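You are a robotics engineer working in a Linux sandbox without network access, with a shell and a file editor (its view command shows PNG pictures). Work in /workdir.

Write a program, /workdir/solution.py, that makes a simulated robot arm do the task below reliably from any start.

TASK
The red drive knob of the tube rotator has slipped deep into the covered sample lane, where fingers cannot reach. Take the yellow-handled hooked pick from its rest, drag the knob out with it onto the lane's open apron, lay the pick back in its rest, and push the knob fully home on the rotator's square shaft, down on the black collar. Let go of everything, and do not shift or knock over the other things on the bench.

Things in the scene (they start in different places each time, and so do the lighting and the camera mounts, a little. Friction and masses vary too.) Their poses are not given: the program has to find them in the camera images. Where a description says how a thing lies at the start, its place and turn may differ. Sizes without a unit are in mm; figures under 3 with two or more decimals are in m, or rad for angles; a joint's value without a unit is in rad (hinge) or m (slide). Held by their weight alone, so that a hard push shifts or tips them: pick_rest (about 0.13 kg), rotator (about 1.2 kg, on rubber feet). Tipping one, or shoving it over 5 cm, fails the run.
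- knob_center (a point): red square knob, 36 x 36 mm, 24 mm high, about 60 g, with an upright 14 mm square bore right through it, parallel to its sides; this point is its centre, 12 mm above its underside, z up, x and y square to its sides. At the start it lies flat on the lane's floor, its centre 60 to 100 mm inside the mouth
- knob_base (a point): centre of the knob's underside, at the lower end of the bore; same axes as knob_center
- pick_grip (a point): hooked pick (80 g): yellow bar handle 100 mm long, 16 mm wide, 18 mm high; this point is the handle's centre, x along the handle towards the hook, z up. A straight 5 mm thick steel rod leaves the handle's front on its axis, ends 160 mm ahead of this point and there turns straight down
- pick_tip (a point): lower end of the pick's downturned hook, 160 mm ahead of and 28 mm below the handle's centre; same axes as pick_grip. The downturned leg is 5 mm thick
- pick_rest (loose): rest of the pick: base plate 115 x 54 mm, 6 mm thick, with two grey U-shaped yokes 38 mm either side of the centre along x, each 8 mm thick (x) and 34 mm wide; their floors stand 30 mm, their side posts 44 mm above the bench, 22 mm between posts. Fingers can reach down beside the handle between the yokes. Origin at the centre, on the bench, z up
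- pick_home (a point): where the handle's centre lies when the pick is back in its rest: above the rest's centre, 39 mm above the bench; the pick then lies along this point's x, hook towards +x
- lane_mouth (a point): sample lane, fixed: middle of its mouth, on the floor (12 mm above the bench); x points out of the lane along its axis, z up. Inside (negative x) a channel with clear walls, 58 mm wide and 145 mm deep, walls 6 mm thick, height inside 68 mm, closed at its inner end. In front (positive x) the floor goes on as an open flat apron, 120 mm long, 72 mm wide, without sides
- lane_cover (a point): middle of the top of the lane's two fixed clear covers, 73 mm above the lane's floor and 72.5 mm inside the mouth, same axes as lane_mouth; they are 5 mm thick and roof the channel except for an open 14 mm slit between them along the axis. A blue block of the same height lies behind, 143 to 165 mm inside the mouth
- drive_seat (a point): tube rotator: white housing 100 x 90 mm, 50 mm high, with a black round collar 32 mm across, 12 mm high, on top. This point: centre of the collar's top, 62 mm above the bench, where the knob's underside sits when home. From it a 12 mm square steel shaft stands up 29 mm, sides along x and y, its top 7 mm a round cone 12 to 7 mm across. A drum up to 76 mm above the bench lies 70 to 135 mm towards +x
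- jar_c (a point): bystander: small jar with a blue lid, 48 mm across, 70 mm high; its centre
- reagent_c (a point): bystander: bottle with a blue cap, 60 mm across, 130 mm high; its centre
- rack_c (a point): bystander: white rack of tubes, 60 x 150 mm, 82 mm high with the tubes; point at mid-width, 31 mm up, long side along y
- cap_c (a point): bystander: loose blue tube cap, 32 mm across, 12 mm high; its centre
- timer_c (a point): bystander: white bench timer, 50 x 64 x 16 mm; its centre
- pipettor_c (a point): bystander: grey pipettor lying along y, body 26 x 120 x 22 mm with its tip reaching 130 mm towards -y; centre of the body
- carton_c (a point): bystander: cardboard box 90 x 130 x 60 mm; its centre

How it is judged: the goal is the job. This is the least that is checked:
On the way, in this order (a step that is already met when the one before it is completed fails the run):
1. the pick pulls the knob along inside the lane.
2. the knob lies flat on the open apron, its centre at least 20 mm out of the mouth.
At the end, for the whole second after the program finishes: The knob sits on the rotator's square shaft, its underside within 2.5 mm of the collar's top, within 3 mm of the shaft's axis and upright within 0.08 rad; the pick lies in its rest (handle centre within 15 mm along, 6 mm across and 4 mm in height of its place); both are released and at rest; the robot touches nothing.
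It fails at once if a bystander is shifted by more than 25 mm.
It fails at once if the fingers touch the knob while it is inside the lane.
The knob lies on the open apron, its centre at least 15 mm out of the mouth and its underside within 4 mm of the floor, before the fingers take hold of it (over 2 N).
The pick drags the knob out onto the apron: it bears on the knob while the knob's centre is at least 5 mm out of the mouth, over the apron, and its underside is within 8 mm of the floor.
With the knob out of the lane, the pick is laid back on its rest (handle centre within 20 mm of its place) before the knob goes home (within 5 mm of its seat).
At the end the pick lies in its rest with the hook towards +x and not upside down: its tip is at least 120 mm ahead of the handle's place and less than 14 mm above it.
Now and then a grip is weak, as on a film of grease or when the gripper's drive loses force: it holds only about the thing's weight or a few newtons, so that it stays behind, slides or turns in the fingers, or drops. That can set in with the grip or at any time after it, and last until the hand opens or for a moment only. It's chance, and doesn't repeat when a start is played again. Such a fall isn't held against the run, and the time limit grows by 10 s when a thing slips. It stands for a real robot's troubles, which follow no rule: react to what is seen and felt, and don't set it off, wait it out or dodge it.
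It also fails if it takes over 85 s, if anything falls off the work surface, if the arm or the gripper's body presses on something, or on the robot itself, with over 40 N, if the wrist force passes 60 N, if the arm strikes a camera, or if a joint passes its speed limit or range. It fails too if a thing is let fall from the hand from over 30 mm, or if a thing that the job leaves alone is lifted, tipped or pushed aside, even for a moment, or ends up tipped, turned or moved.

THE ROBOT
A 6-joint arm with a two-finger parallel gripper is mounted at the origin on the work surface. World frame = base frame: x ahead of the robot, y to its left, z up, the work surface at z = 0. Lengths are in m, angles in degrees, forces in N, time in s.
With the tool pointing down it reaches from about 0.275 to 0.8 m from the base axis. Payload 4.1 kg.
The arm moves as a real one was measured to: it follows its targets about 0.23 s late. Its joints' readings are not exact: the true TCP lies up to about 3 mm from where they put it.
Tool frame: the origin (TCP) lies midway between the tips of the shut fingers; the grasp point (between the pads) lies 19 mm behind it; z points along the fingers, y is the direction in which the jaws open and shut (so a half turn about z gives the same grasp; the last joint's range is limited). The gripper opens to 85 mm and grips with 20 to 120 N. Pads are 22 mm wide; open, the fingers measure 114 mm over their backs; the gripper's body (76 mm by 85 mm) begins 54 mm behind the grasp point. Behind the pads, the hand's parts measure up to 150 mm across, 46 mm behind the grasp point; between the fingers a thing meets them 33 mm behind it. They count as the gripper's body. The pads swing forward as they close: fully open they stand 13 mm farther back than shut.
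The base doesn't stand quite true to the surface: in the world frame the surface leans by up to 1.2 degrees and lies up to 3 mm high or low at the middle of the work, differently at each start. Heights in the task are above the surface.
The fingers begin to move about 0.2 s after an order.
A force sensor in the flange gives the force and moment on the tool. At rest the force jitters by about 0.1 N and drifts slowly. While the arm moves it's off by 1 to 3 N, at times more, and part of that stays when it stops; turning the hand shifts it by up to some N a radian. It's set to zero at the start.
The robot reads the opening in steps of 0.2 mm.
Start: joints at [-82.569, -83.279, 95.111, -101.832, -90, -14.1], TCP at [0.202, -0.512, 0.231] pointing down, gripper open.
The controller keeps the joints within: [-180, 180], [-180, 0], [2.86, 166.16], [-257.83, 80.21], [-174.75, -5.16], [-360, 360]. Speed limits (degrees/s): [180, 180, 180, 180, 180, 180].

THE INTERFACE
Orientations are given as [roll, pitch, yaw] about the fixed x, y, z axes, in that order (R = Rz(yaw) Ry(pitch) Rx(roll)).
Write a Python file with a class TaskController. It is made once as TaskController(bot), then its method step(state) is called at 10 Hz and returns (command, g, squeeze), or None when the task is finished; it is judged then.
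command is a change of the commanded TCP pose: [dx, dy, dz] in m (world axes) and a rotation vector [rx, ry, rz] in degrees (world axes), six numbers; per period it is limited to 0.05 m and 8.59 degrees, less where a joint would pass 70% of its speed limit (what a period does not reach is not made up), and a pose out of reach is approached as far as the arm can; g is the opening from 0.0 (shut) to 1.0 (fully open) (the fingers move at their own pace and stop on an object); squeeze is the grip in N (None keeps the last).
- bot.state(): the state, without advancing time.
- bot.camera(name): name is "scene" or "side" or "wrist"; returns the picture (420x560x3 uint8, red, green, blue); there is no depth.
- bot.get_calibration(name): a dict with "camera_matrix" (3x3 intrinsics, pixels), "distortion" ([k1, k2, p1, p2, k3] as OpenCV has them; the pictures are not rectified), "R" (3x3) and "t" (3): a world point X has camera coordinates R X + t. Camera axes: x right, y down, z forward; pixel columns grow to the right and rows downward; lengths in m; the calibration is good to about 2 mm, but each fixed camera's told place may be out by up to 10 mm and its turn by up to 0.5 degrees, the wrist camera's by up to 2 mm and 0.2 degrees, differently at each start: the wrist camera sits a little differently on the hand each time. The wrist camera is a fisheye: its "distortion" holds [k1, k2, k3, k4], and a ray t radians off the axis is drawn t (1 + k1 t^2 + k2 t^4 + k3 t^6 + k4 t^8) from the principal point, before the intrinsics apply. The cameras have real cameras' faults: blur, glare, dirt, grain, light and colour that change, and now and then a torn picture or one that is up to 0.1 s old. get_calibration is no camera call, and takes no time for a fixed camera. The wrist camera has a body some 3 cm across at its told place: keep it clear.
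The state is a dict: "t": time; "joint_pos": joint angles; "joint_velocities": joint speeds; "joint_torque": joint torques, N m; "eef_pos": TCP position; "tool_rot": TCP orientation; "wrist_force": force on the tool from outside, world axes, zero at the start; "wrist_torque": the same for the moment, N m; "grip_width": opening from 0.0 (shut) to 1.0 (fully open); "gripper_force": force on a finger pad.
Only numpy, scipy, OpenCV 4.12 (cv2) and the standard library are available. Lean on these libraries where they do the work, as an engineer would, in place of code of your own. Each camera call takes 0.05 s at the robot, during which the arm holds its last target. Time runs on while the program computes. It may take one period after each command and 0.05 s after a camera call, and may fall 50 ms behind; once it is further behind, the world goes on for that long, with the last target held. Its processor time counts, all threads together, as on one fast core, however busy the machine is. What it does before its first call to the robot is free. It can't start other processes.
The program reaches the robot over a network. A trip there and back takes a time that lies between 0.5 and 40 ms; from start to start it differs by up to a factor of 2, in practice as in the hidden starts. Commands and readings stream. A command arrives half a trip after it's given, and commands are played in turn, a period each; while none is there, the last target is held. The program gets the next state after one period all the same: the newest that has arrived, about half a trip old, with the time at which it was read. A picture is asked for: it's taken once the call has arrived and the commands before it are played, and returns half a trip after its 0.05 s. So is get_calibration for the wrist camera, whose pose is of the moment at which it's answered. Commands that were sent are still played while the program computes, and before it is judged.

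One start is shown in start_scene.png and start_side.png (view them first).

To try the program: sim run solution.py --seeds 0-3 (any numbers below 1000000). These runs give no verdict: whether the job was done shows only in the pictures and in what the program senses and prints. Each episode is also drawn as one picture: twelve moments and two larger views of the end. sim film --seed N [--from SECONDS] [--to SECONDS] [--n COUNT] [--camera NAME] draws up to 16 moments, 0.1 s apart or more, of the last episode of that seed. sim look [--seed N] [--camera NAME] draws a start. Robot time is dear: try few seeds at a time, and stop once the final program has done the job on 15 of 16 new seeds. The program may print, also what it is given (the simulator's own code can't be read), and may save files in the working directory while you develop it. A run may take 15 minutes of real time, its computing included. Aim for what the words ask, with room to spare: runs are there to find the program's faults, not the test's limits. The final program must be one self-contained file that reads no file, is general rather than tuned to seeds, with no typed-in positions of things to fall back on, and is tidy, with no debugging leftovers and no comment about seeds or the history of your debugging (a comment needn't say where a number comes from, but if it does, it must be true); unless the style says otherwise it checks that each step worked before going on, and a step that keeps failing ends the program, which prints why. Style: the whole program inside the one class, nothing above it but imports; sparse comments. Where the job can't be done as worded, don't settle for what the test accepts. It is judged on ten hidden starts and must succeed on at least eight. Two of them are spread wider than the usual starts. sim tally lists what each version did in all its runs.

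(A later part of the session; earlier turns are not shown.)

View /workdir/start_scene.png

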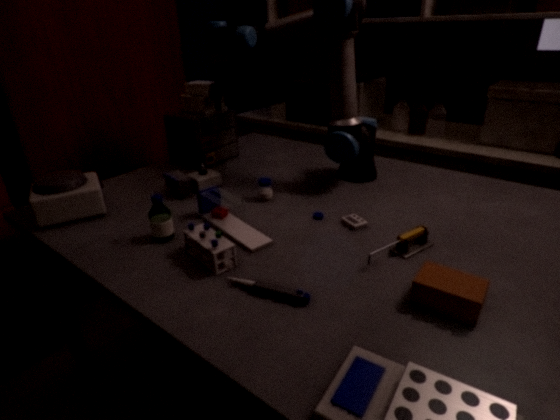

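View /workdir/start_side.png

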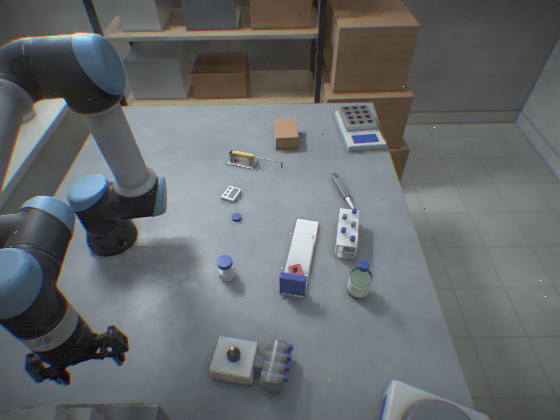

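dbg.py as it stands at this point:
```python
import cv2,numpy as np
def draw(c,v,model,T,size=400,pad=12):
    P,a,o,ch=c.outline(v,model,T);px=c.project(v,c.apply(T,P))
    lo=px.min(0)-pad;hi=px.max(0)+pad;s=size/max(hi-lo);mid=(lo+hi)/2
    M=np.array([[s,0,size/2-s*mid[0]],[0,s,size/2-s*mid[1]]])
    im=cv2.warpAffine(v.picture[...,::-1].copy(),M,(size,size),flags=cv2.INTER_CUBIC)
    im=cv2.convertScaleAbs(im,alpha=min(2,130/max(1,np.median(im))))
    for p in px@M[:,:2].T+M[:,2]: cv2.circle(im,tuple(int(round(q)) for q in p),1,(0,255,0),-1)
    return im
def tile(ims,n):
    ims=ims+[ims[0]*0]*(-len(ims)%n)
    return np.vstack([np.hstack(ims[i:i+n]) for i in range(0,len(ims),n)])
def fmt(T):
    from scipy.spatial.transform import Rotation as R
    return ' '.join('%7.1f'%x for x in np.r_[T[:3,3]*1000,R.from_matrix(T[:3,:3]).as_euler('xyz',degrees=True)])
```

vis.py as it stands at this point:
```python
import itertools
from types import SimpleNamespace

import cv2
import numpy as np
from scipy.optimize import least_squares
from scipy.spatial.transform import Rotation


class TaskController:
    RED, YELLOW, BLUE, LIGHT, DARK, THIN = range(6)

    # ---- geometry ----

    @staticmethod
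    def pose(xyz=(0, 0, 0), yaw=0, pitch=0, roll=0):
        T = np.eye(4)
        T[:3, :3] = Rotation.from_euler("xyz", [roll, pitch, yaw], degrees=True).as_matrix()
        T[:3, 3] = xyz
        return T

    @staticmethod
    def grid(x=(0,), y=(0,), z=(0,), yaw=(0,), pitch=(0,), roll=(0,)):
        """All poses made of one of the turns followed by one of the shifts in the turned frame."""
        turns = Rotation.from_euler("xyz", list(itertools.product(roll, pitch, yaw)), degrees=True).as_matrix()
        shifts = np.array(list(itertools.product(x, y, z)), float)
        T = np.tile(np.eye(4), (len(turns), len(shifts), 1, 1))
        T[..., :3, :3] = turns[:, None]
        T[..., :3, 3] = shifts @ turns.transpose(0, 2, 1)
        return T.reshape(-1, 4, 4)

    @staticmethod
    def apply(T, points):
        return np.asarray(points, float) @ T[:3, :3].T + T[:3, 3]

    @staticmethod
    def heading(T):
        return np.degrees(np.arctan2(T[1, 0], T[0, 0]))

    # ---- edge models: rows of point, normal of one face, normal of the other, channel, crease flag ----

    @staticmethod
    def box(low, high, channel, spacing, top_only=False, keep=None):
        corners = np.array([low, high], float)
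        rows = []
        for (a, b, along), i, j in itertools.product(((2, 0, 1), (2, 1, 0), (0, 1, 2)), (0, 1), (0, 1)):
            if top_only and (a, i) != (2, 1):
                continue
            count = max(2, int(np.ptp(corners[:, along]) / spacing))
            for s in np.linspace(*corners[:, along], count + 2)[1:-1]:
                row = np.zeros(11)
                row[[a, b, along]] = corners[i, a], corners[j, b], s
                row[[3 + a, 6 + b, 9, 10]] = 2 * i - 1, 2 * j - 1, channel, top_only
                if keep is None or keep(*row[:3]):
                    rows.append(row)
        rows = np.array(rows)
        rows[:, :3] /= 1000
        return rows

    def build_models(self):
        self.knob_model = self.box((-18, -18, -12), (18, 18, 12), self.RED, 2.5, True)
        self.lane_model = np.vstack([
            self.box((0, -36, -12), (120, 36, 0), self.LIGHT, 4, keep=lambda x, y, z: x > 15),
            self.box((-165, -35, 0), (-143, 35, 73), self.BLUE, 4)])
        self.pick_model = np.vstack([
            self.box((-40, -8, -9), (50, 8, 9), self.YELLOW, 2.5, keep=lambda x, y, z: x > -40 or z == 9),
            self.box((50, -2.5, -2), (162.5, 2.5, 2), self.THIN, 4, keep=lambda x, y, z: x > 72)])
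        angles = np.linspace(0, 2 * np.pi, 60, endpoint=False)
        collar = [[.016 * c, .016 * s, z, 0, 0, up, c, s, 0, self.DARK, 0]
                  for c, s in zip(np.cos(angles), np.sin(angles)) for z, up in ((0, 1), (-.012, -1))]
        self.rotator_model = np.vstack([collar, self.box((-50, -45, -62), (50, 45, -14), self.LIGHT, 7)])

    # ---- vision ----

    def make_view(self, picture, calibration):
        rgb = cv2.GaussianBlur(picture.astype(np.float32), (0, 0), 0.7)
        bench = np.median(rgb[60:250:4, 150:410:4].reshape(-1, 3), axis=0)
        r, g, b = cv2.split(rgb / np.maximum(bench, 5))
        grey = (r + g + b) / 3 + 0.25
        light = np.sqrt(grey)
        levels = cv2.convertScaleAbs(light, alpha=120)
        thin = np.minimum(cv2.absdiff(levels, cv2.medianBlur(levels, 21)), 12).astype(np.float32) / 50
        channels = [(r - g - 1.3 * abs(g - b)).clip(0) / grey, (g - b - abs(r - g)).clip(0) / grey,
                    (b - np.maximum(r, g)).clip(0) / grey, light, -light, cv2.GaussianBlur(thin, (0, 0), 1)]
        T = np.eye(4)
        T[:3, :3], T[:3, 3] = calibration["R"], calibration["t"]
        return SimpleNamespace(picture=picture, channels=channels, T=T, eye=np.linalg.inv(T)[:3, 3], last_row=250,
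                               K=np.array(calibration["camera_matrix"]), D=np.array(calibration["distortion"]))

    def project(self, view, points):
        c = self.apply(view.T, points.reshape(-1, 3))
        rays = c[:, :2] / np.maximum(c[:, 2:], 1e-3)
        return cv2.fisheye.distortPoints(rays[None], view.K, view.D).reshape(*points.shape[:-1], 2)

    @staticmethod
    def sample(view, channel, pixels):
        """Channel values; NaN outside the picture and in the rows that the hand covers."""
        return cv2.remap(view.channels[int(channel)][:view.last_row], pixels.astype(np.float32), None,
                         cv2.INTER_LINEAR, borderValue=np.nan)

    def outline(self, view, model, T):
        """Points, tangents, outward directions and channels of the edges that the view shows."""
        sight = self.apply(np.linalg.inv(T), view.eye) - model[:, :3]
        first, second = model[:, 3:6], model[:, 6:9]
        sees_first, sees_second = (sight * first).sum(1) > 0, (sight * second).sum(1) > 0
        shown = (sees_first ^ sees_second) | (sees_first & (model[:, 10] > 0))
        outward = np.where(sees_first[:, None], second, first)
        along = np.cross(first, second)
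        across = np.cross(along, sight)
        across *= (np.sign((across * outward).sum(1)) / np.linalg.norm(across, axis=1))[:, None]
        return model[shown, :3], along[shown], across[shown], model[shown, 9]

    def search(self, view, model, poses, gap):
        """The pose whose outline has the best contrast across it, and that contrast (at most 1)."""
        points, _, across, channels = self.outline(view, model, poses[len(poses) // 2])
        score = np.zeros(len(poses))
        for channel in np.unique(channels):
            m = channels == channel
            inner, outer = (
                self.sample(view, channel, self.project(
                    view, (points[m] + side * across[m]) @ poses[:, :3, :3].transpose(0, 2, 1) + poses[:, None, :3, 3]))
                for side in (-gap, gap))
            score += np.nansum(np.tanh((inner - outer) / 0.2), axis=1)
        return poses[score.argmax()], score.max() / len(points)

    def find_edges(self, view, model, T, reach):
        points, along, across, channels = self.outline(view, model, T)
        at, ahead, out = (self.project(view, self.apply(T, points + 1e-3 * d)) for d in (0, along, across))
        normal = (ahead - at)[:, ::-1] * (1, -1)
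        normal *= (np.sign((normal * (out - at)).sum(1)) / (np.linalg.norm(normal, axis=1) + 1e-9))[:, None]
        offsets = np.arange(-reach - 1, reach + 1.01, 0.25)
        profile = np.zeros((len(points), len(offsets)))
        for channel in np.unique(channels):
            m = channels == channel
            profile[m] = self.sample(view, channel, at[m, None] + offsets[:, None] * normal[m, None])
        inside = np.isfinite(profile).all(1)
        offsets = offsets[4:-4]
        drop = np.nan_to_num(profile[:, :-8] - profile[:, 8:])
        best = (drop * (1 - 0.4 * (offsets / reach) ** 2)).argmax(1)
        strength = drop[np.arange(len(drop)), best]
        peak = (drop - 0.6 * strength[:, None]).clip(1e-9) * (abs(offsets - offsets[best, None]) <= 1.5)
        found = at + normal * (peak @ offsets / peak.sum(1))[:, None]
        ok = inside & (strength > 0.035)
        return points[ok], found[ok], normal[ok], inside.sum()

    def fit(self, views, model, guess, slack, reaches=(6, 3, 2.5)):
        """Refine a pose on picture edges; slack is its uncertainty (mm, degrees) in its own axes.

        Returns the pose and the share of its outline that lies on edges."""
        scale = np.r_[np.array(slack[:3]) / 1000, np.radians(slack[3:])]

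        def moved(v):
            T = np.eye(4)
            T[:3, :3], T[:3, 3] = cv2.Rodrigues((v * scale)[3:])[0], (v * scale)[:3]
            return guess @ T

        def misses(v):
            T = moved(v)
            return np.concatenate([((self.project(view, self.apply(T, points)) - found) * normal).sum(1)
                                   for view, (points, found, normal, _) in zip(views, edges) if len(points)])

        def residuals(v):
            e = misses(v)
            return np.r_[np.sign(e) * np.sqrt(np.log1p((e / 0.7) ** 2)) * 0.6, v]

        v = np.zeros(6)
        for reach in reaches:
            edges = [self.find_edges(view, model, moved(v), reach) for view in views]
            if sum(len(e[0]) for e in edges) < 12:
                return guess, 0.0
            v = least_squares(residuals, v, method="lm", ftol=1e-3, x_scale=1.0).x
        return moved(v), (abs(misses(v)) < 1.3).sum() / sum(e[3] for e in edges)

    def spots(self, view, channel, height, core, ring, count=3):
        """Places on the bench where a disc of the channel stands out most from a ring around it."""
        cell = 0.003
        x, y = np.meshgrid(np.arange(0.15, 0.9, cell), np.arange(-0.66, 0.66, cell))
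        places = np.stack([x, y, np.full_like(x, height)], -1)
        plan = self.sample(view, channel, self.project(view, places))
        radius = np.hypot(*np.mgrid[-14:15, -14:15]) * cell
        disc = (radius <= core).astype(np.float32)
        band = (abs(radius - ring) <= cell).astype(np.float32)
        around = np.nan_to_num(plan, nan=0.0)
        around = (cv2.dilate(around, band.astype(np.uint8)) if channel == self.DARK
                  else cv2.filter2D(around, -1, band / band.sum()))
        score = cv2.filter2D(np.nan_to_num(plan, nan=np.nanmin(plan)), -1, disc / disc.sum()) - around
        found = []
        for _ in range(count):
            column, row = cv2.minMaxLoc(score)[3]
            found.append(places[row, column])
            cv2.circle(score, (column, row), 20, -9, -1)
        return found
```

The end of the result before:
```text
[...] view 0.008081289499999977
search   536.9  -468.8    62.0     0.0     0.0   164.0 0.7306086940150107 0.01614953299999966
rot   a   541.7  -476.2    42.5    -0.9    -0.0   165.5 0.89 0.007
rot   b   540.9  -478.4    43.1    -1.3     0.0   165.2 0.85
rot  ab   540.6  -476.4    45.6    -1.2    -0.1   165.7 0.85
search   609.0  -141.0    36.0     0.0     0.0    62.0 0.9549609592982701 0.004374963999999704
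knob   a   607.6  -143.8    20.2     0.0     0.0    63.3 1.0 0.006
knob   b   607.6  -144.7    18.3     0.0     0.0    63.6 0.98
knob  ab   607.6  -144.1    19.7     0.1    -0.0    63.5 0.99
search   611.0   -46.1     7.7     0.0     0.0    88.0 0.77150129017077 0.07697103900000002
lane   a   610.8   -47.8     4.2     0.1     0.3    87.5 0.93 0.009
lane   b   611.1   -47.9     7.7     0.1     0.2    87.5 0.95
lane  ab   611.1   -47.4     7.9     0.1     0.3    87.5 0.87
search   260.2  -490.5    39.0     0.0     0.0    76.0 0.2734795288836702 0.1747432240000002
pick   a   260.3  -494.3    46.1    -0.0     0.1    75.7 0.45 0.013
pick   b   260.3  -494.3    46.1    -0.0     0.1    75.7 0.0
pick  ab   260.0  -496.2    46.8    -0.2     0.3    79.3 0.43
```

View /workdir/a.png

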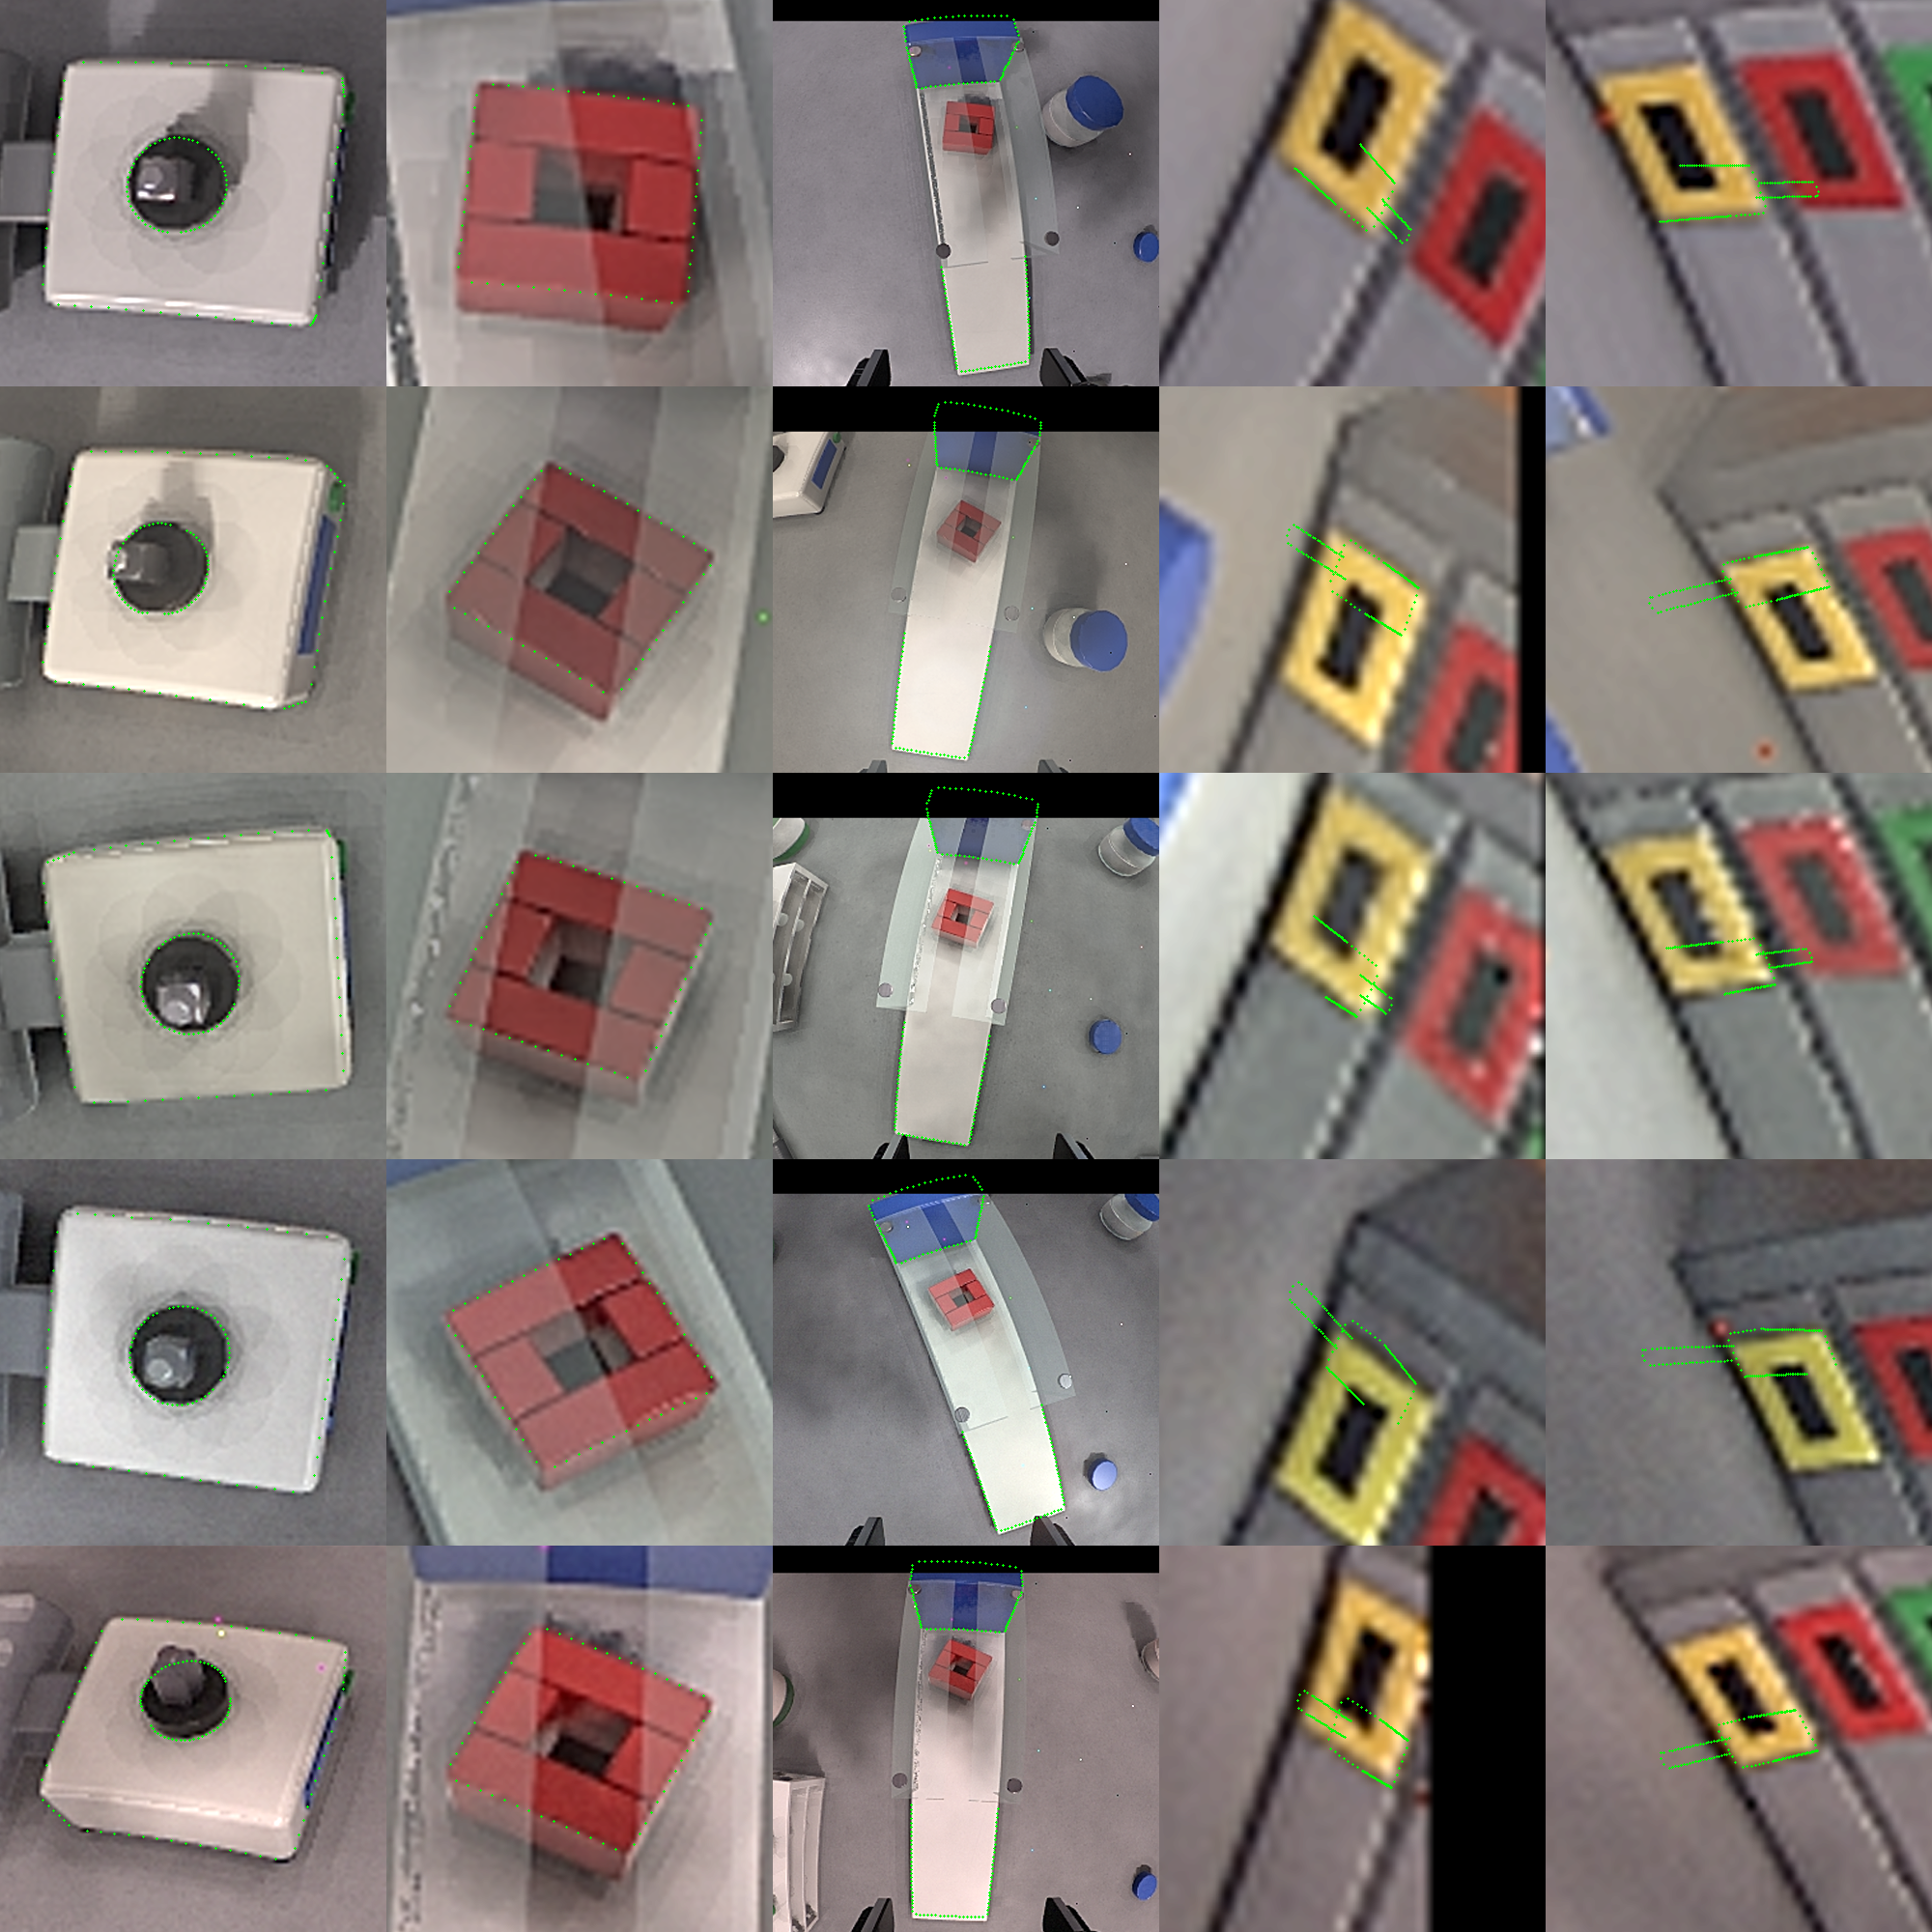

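```bash
cd /workdir; python3 - <<'E'
s=open('vis.py').read()
s=s.replace('''    RED, YELLOW, BLUE, LIGHT, DARK, THIN = range(6)
''','''    """Hooks the knob out of the lane, lays the pick back and seats the knob on the rotator.

    Poses are 4x4 matrices. The hand frame is the tool frame turned over: x towards the wrist camera, z up.
    """

    RED, YELLOW, BLUE, LIGHT, DARK, THIN = range(6)
    STROKE = 0.085
    CAMERA_AHEAD = 0.08
    TRAVEL_HEIGHT = 0.15
    GRIP_ON_PICK = (0.015, 0, -0.017)
    GRIP_ON_KNOB = (0, 0, -0.008)
    ON_BENCH = (10, 10, 8, 0.5, 0.5, 10)

    class Setback(Exception):
        """A step did not work and may be tried again."""

    def __init__(self, bot):
        cv2.setNumThreads(1)
        self.bot = bot
        self.build_models()
        self.opening, self.squeeze = self.STROKE, 60
        self.held_width = None
        self.program = self.run()

    def step(self, state):
        self.state = state
        try:
            return next(self.program, None)
        except self.Setback as reason:
            print(f"Giving up: {reason}")
            return None
''')
a=s.index("        found = []\n        for _ in range(count)")
s=s[:a]+'''        found = []
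        for _ in range(count):
            column, row = cv2.minMaxLoc(score)[3]
            cv2.circle(score, (column, row), 20, -9, -1)
            labels = cv2.connectedComponents((plan > (plan[row, column] + around[row, column]) / 2).astype(np.uint8))[1]
            if channel == self.YELLOW:
                blob = places[labels == labels[row, column]][:, :2].astype(np.float32)
                dx, dy, cx, cy = cv2.fitLine(blob, cv2.DIST_L2, 0, 0.01, 0.01).ravel()
                found.append(self.pose((cx, cy, height), np.degrees(np.arctan2(dy, dx))))
            else:
                found.append(self.pose(places[row, column]))
        return found

    def detect(self, view, model, starts, variations, gap, name):
        T, contrast = max((self.search(view, model, start @ variations, gap) for start in starts), key=lambda r: r[1])
        if contrast < 0.25:
            raise self.Setback(f"the {name} is not to be seen")
        return T

    def measure(self, views, model, guess, slack, name):
        T, share = self.fit(views, model, guess, slack)
        if share < 0.55:
            raise self.Setback(f"the {name} does not match the pictures")
        return T

    def detect_rotator(self, view):
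        near = np.linspace(-0.006, 0.006, 3)
        starts = [spot @ self.pose(yaw=yaw) for spot in self.spots(view, self.DARK, 0.056, 0.015, 0.034)
                  for yaw in (-45, 0, 45, 90)]
        return self.detect(view, self.rotator_model[::3], starts,
                           self.grid(near, near, (0, 0.008), yaw=range(-20, 21, 5)), 0.005, "rotator")

    def detect_knob(self, view, starts=None):
        near = np.linspace(-0.009, 0.009, 7)
        starts = starts or self.spots(view, self.RED, 0.026, 0.018, 0.038)
        return self.detect(view, self.knob_model[::2], starts, self.grid(near, near, yaw=range(-45, 45, 9)), 0.003, "knob")

    def detect_lane(self, view):
        starts = [self.pose(self.knob[:3, 3] - (0, 0, 0.012), yaw) for yaw in range(0, 360, 30)]
        variations = self.grid(np.linspace(0.05, 0.113, 10), np.linspace(-0.01, 0.01, 5), yaw=range(-15, 15, 3))
        return self.detect(view, self.lane_model[::3], starts, variations, 0.005, "lane")

    def detect_pick(self, view):
        starts = [spot @ self.pose(yaw=yaw) for spot in self.spots(view, self.YELLOW, 0.039, 0.009, 0.027, 4)
                  for yaw in (0, 180)]
        variations = self.grid(np.linspace(-0.015, 0.009, 7), (-0.002, 0, 0.002), yaw=np.arange(-6, 7, 1.5))
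        return self.detect(view, self.pick_model[::2], starts, variations, 0.003, "pick")

    # ---- motion ----

    def hand(self):
        roll, pitch, yaw = self.state["tool_rot"]
        return self.pose(self.state["eef_pos"], yaw, pitch, roll) @ self.pose(roll=180)

    def width(self):
        return self.state["grip_width"] * self.STROKE

    def force(self):
        return np.array(self.state["wrist_force"])

    def raised(self, T, by):
        return self.pose((0, 0, by)) @ T

    def at_height(self, T, z):
        return self.raised(T, z - T[2, 3])

    def squared_to(self, T, heading):
        """T turned by quarter turns to face as nearly as it can along the heading."""
        return T @ self.pose(yaw=90 * round((heading - self.heading(T)) / 90))

    def viewpoint(self, point, heading, z):
        """The hand pose at height z that brings the camera over the point, as far as the arm reaches."""
        T = self.pose((*point[:2], z), heading) @ self.pose((-self.CAMERA_AHEAD, 0, 0))
        radius = np.hypot(*T[:2, 3])
        T[:2, 3] *= np.clip(radius, 0.3, 0.76) / radius
        return T

    @staticmethod
    def difference(target, start):
        return target[:3, 3] - start[:3, 3], Rotation.from_matrix(target[:3, :3] @ start[:3, :3].T).as_rotvec(degrees=True)

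    def tick(self, target=None):
        target = self.goal if target is None else target
        command = np.concatenate(self.difference(target, self.goal))
        self.goal = target
        yield command, self.opening / self.STROKE, self.squeeze
        if self.held_width and self.width() < self.held_width - 0.006:
            self.held_width = None
            raise self.Setback("the load slipped out of the fingers")

    def wait(self, ticks):
        for _ in range(ticks):
            yield from self.tick()

    def settle(self, within=0.0007):
        for _ in range(10):
            shift, turn = self.difference(self.goal, self.hand())
            if np.linalg.norm(shift) + 0.003 * np.linalg.norm(turn) < within:
                return
            yield from self.tick()

    def move(self, target, speed=0.33, limit=20):
        """Straight move at a mean speed; backs off and raises a setback if the force changes by the limit."""
        start, tare = self.goal, self.force()
        shift, turn = self.difference(target, start)
        swing = np.degrees(np.arctan2(target[1, 3], target[0, 3]) - np.arctan2(start[1, 3], start[0, 3]))
        length, angle = np.linalg.norm(shift), max(np.linalg.norm(turn), abs(swing), abs(turn[2] - swing))
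        ticks = int(np.ceil(10 * max(length / speed, np.sqrt(length / 0.3), angle / 62, 0.1)))
        trail = [start]
        for s in 0.5 - 0.5 * np.cos(np.pi * np.arange(1, ticks + 1) / ticks):
            T = self.pose(start[:3, 3] + s * shift)
            T[:3, :3] = Rotation.from_rotvec(s * turn, degrees=True).as_matrix() @ start[:3, :3]
            yield from self.tick(T)
            if np.linalg.norm(self.force() - tare) > limit:
                for T in trail[:-7:-1]:
                    yield from self.tick(T)
                raise self.Setback("the hand met something on its way")
            trail.append(T)

    def travel(self, target, height):
        """Go to the target by way of a safe height."""
        if self.goal[2, 3] < height - 0.002:
            yield from self.move(self.at_height(self.goal, height))
        yield from self.move(self.at_height(target, max(height, target[2, 3])))
        if target[2, 3] < height:
            yield from self.move(target)

    def look(self):
        yield from self.settle()
        return self.make_view(self.bot.camera("wrist"), self.bot.get_calibration("wrist"))

    def grasp(self, size, squeeze):
        self.opening, self.squeeze = 0.0, squeeze
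        yield from self.wait(4)
        for _ in range(15):
            before = self.width()
            yield from self.tick()
            if abs(self.width() - before) < 0.0003:
                break
        if abs(self.width() - size) > 0.004:
            yield from self.release(size + 0.022)
            raise self.Setback("the fingers did not close on the thing")
        self.held_width = self.width()

    def release(self, opening):
        self.opening, self.held_width = opening, None
        for _ in range(15):
            yield from self.tick()
            if self.width() > opening - 0.006:
                break

    # ---- the job ----

    def attempt(self, action, tries=3):
        for left in reversed(range(tries)):
            try:
                return (yield from action())
            except self.Setback as reason:
                if not left:
                    raise
                print(f"{self.state['t']:.1f} s: {reason}; trying again")

    def run(self):
        self.goal = self.hand()
        self.outlooks = itertools.cycle([(0.52, -0.05), (0.56, -0.18), (0.48, 0.08)])
        yield from self.attempt(self.survey)
        yield from self.attempt(self.fetch_knob, 4)
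        yield from self.attempt(self.return_pick)
        yield from self.attempt(self.mount_knob, 4)
        print(f"Done after {self.state['t']:.1f} s")

    def survey(self):
        yield from self.move(self.viewpoint(next(self.outlooks), 0, 0.3))
        view = yield from self.look()
        self.knob, self.pick, self.seat = self.detect_knob(view), self.detect_pick(view), self.detect_rotator(view)
        self.lane = self.detect_lane(view)

        views = []
        for along, z in ((-0.09, 0.16), (0.05, 0.15)):
            yield from self.move(self.viewpoint(self.apply(self.lane, (along, 0, 0)), self.heading(self.lane) + 180, z))
            views.append((yield from self.look()))
        self.knob = self.detect_knob(views[0], [self.knob])
        self.knob = self.measure(views, self.knob_model, self.knob, self.ON_BENCH, "knob")
        self.lane = self.measure(views, self.lane_model, self.detect_lane(views[1]), self.ON_BENCH, "lane")
        yield from self.measure_pick()
        self.home = self.pick

    def measure_pick(self):
        views = []
        self.opening = 0.04
        for along, z in ((-0.01, 0.14), (0.05, 0.09)):
            yield from self.move(self.viewpoint(self.apply(self.pick, (along, 0, 0)), self.heading(self.pick), z))
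            views.append((yield from self.look()))
            if len(views) == 1:
                self.pick = self.detect_pick(views[0])
            self.pick = self.measure(views, self.pick_model, self.pick, self.ON_BENCH, "pick")

    def take_pick(self):
        grip = self.pose(self.apply(self.pick, self.GRIP_ON_PICK), self.heading(self.pick))
        yield from self.move(self.raised(grip, 0.04))
        yield from self.move(grip, 0.06, 12)
        yield from self.settle(0.003)
        yield from self.grasp(0.016, 90)
        self.pick_in_hand = np.linalg.inv(self.hand()) @ self.pick
        yield from self.check_pick()
        yield from self.move(self.raised(grip, 0.02))
        yield from self.check_pick()

    def check_pick(self):
        """Measures the pick in the hand; returns the view and how far the tip has shifted."""
        view = yield from self.look()
        before = self.hand() @ self.pick_in_hand
        now = self.measure([view], self.pick_model, before, (2, 2, 1, 0.1, 1, 1), "pick in the hand")
        self.pick_in_hand = np.linalg.inv(self.hand()) @ now
        return view

    def hook_at(self, x, y, z, pitch=0):
        """The hand pose that puts the hook's tip at a point of the lane, the pick pointing inwards."""
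        return self.lane @ self.pose((x, y, z), 180, pitch) @ self.pose((-0.16, 0, 0.028)) @ np.linalg.inv(self.pick_in_hand)

    def knob_in_lane(self):
        return (np.linalg.inv(self.lane) @ self.knob)[:3, 3]

    def fetch_knob(self):
        yield from self.take_pick()
        x, y, _ = self.knob_in_lane()
        yield from self.travel(self.hook_at(0.025, y, 0.033), 0.115)
        yield from self.check_pick()
        yield from self.move(self.hook_at(x, y, 0.031), 0.09, 8)
        view = yield from self.check_pick()
        self.knob = self.measure([view], self.knob_model, self.knob, (3, 3, 0.3, 0.1, 0.1, 3), "knob")
        x, y, _ = self.knob_in_lane()
        yield from self.move(self.hook_at(x + 0.001, y, 0.011, 6), 0.02, 8)
        yield from self.settle(0.002)
        yield from self.move(self.hook_at(0.08, 0, 0.011, 11), 0.08, 10)
        yield from self.move(self.hook_at(0.078, 0, 0.011, 11))
        yield from self.settle(0.002)
        yield from self.move(self.hook_at(0.076, 0, 0.04, 5), 0.04)
        view = yield from self.check_pick()
        self.knob = self.detect_knob(view, [self.lane @ self.pose((0.074, 0, 0.012))])

    def return_pick(self):
        yield from self.travel(self.raised(self.home @ np.linalg.inv(self.pick_in_hand), 0.025), 0.115)
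        yield from self.check_pick()
        yield from self.move(self.raised(self.home @ np.linalg.inv(self.pick_in_hand), 0.001), 0.03, 8)
        yield from self.settle()
        yield from self.release(0.04)
        yield from self.travel(self.viewpoint(self.apply(self.home, (0.05, 0, 0)), self.heading(self.home), 0.09), 0.07)
        view = yield from self.look()
        self.pick = self.measure([view], self.pick_model, self.home, self.ON_BENCH, "pick")

    def mount_knob(self):
        self.opening = 0.058
        self.knob = self.squared_to(self.knob, self.heading(self.lane) + 180)
        yield from self.travel(self.viewpoint(self.knob[:3, 3], self.heading(self.knob), 0.115), 0.1)
        above = yield from self.look()
        self.knob = self.measure([above], self.knob_model, self.knob, (10, 10, 1, 0.1, 0.1, 10), "knob")
        grip = self.knob @ self.pose(self.GRIP_ON_KNOB)
        yield from self.travel(self.raised(grip, 0.03), 0.1)
        yield from self.move(grip, 0.05, 12)
        yield from self.settle(0.003)
        yield from self.grasp(0.036, 60)
        held = np.linalg.inv(self.hand()) @ self.knob
        self.seat = self.squared_to(self.seat, 0)
        heading = self.heading(self.squared_to(self.seat, self.heading(grip)))
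        yield from self.travel(self.viewpoint(self.seat[:3, 3], heading, self.TRAVEL_HEIGHT), self.TRAVEL_HEIGHT)
        above = yield from self.look()
        self.seat = self.measure([above], self.rotator_model, self.detect_rotator(above), self.ON_BENCH, "rotator")
        yield from self.move(self.viewpoint(self.apply(self.pose(self.seat[:3, 3], heading), (0.05, 0, 0)), heading, 0.125))
        close = yield from self.look()
        self.seat = self.measure([above, close], self.rotator_model, self.seat, self.ON_BENCH, "rotator")
        close.last_row = 320
        knob = self.measure([close], self.knob_model, self.hand() @ held, (2, 3, 2, 0.1, 1, 1), "knob in the hand")
        held = np.linalg.inv(self.hand()) @ knob
        home = self.pose(self.seat[:3, 3], self.heading(self.squared_to(self.seat, heading))) @ self.pose((0, 0, 0.012)) @ np.linalg.inv(held)
        yield from self.move(self.raised(home, 0.036))
        yield from self.look()
        tare = self.force()
        for _ in range(60):
            yield from self.tick(self.raised(self.goal, -0.0008))
            f = self.force() - tare
            print("   ins %.1f %.1f" % ((self.goal[2, 3] - home[2, 3]) * 1e3, (self.hand()[2, 3] - home[2, 3]) * 1e3), f.round(1))
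            if np.linalg.norm(f) > 10:
                break
        yield from self.tick(self.hand())
        yield from self.release(0.058)
        yield from self.move(self.raised(self.goal, 0.06), limit=60)
        yield from self.look()
'''
open('solution.py','w').write(s)
E
cat > wrap.txt <<'E'

import pickle, time, sys
_Base = TaskController
def _fmt(T):
    return ' '.join('%7.1f'%x for x in np.r_[T[:3,3]*1000,Rotation.from_matrix(T[:3,:3]).as_euler('xyz',degrees=True)])
class TaskController(_Base):
    def __init__(s,bot):
        super().__init__(bot); s._V=[]; s._L=[]; s._F=[]; s._id='%d'%(time.time_ns()//1000%10**10); print('id',s._id)
    def make_view(s,p,c):
        v=super().make_view(p,c); v.i=len(s._V); s._V.append((p,c,s.state)); return v
    def fit(s,views,model,guess,slack,*a,**k):
        T,q=super().fit(views,model,guess,slack,*a,**k); name=sys._getframe(1).f_locals.get('name','?')
        s._F.append((name,[v.i for v in views],model,guess,T,q,s.state['t']))
        print('%5.1f v%-2d %-17s'%(s.state['t'],views[-1].i,name),_fmt(np.linalg.inv(s.hand())@T if 'hand' in name else T),'%.2f'%q); return T,q
    def step(s,st):
        r=None
        try:
            r=super().step(st); g=s.program; n=[]
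            while g is not None and hasattr(g,'gi_code'): n.append(g.gi_code.co_name); g=g.gi_yieldfrom
            s._L.append((st,s.goal,s.opening,'/'.join(n[2:-1]))); return r
        finally:
            if r is None: pickle.dump((s._V,s._F,s._L),open('d/r_%s.pkl'%s._id,'wb'))
E
cat > go.sh <<'E'
cat solution.py wrap.txt > dev.py; sim run dev.py --seeds $1 | tee -a all.log | tee last.log
E
cat > show.py <<'E'
import sys,pickle,re
from dbg import *
from solution import TaskController as C
def load(seed):
    i=re.findall(r'seed %s: .*?id (\d+)'%seed,open('all.log').read(),re.S)[-1]
    return pickle.load(open('d/r_%s.pkl'%i,'rb'))
if __name__=='__main__':
    c=C(None);V,F,L=load(sys.argv[2]);np.set_printoptions(precision=1,suppress=True,linewidth=200,floatmode='fixed')
    if sys.argv[1]=='fit':
        ims=[]
        for n,vi,m,g,T,q,t in F:
            im=draw(c,c.make_view(*V[vi[-1]][:2]),m,T,330);cv2.putText(im,'%.1f v%d %s %.2f'%(t,vi[-1],n,q),(3,14),0,.45,(0,255,255));ims.append(im)
        cv2.imwrite('a.png',tile(ims,6))
    if sys.argv[1]=='raw': cv2.imwrite('b.png',tile([V[int(i)][0][...,::-1] for i in sys.argv[3:]],3))
    if sys.argv[1]=='log':
        for st,g,o,n in L:
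            if float(sys.argv[3])<=st['t']<=float(sys.argv[4]): print('%.2f'%st['t'],st['eef_pos']*1000,(g[:3,3]-st['eef_pos'])*1000,'F',st['wrist_force'],'M',st['wrist_torque']*100,'w %.1f/%.0f %.0fN'%(st['grip_width']*85,o*1000,st['gripper_force']),n)
E
sh go.sh 1-2; python3 show.py fit 1
```

```text
seed 1: ran (52.44 s, 0.27 s of it while the program computed)
  peaks (forces smoothed over 0.04 s; joint_speed as a share of its limit): {'wrist_N': 15.94, 'joint_speed': 0.49}
  printed:
    id 5744361192
      6.9 v2  knob                511.6   -71.0    23.8     0.0    -0.0    29.5 0.99
      6.9 v2  lane                480.8    10.3    15.3     0.1     0.3   110.5 0.80
      9.1 v3  pick                431.1   206.4    35.6     0.1     0.0    -0.8 0.97
     10.9 v4  pick                428.4   206.2    41.0     0.1     0.0    -1.0 0.92
     14.6 v5  pick in the hand    -14.6     1.3    16.9     0.1    -0.4     1.0 0.68
     16.0 v6  pick in the hand    -14.7     1.8    16.6     0.1    -0.6     0.8 0.64
     19.3 v7  pick in the hand    -14.9     1.0    16.4     0.1    -0.8     1.2 0.89
     21.7 v8  pick in the hand    -18.4     1.0    16.4     0.1    -0.7     1.1 0.84
     21.7 v8  knob                511.8   -71.6    23.8     0.0    -0.0    29.5 0.95
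     27.7 v9  pick in the hand    -18.7     0.7    16.3     0.1    -0.7     1.3 0.74
     30.9 v10 pick in the hand    -18.6     0.8    16.2     0.1    -0.7     1.3 0.64
     35.1 v11 pick                433.0   205.1    37.3     0.1    -0.3    -2.0 0.93
     38.1 v12 knob                454.2    68.8    26.2     0.1    -0.3  -101.1 1.00
     44.1 v13 rotator             531.2  -300.8    60.2    -0.0     0.3    -7.6 0.97
     45.7 v14 rotator             531.2  -300.6    61.0    -0.1     0.6    -7.7 0.88
     45.7 v14 knob in the hand     -3.1     1.5     7.3    -0.1     0.4    -0.5 1.00
       ins 35.2 35.7 [ 0.1 -0.1 -0.2]
       ins 34.4 35.4 [-0.1 -0.2 -0. ]
       ins 33.6 34.9 [ 0.2 -0.4 -0. ]
       ins 32.8 34.2 [ 0.1 -0.5  0.2]
       ins 32.0 33.5 [0.3 0.2 0.2]
       ins 31.2 32.7 [ 0.1 -0.   0.4]
       ins 30.4 31.9 [ 0.3 -0.1 -0. ]
       ins 29.6 31.1 [ 0.7 -0.4  0.4]
       ins 28.8 30.3 [ 0.4 -0.3  0.5]
       ins 28.0 29.5 [ 0.4 -0.5  0.3]
       ins 27.2 28.7 [0.4 0.3 0.2]
       ins 26.4 27.9 [ 0.2 -0.1  0.5]
       ins 25.6 27.0 [ 0.2 -0.6  0.3]
       ins 24.8 26.3 [-0.4  0.1  0.1]
       ins 24.0 25.5 [0.3 1.4 0.9]
       ins 23.2 24.7 [0.3 2.1 2. ]
       ins 22.4 24.2 [-1.1  2.6  7.1]
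       ins 21.6 23.8 [-2.4  3.3 12.9]
    Done after 51.1 s
seed 2: ran (59.11 s, 0.33 s of it while the program computed)
  peaks (forces smoothed over 0.04 s; joint_speed as a share of its limit): {'wrist_N': 4.68, 'joint_speed': 0.39}
  printed:
    id 5744360973
      7.2 v2  knob                422.7  -265.5    18.5    -0.0     0.0   -32.0 0.97
      7.2 v2  lane                436.5  -191.0     8.9    -0.3     0.4    80.9 0.85
      9.7 v3  pick                383.8   282.7    32.3    -0.0    -0.1   -16.8 0.94
     11.4 v4  pick                381.7   283.6    38.8    -0.4    -0.4   -16.8 0.92
     15.2 v5  pick in the hand    -16.6     0.4    17.3    -0.5    -1.1    -1.0 0.80
     16.6 v6  pick in the hand    -16.3     0.0    17.5    -0.5    -2.1    -0.8 0.88
     20.1 v7  pick in the hand    -16.6     0.0    17.4    -0.5    -2.4    -0.8 0.89
     22.3 v8  pick in the hand    -16.0    -0.3    17.2    -0.5    -2.2    -0.6 0.47
    22.3 s: the pick in the hand does not match the pictures; trying again
     27.0 v9  pick in the hand    -16.6     0.3    17.4    -0.5    -1.4    -1.0 0.77
     28.4 v10 pick in the hand    -16.3    -0.0    17.6    -0.5    -2.3    -0.7 0.86
     31.9 v11 pick in the hand    -16.6     0.1    17.5    -0.5    -2.4    -0.8 0.91
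     34.1 v12 pick in the hand    -16.1    -0.1    17.2    -0.5    -2.3    -0.7 0.45
    34.1 s: the pick in the hand does not match the pictures; trying again
     38.8 v13 pick in the hand    -16.7     0.3    17.3    -0.5    -1.2    -1.0 0.75
     40.2 v14 pick in the hand    -16.3    -0.1    17.6    -0.5    -2.1    -0.7 0.86
     43.6 v15 pick in the hand    -16.6    -0.0    17.5    -0.5    -2.4    -0.8 0.89
     45.9 v16 pick in the hand    -16.1    -0.0    17.2    -0.5    -2.3    -0.8 0.45
    45.9 s: the pick in the hand does not match the pictures; trying again
     50.6 v17 pick in the hand    -16.7     0.3    17.4    -0.5    -1.2    -1.0 0.76
     51.9 v18 pick in the hand    -16.3    -0.0    17.6    -0.5    -2.2    -0.7 0.86
     55.4 v19 pick in the hand    -16.5     0.0    17.5    -0.5    -2.4    -0.8 0.88
     57.7 v20 pick in the hand    -16.1     0.2    17.2    -0.5    -2.3    -0.9 0.48
    Giving up: the pick in the hand does not match the pictures
seed 1 drawn, picture: /workdir/pics/film_8_1.png
seed 2 drawn, picture: /workdir/pics/film_8_2.png
2 run
```

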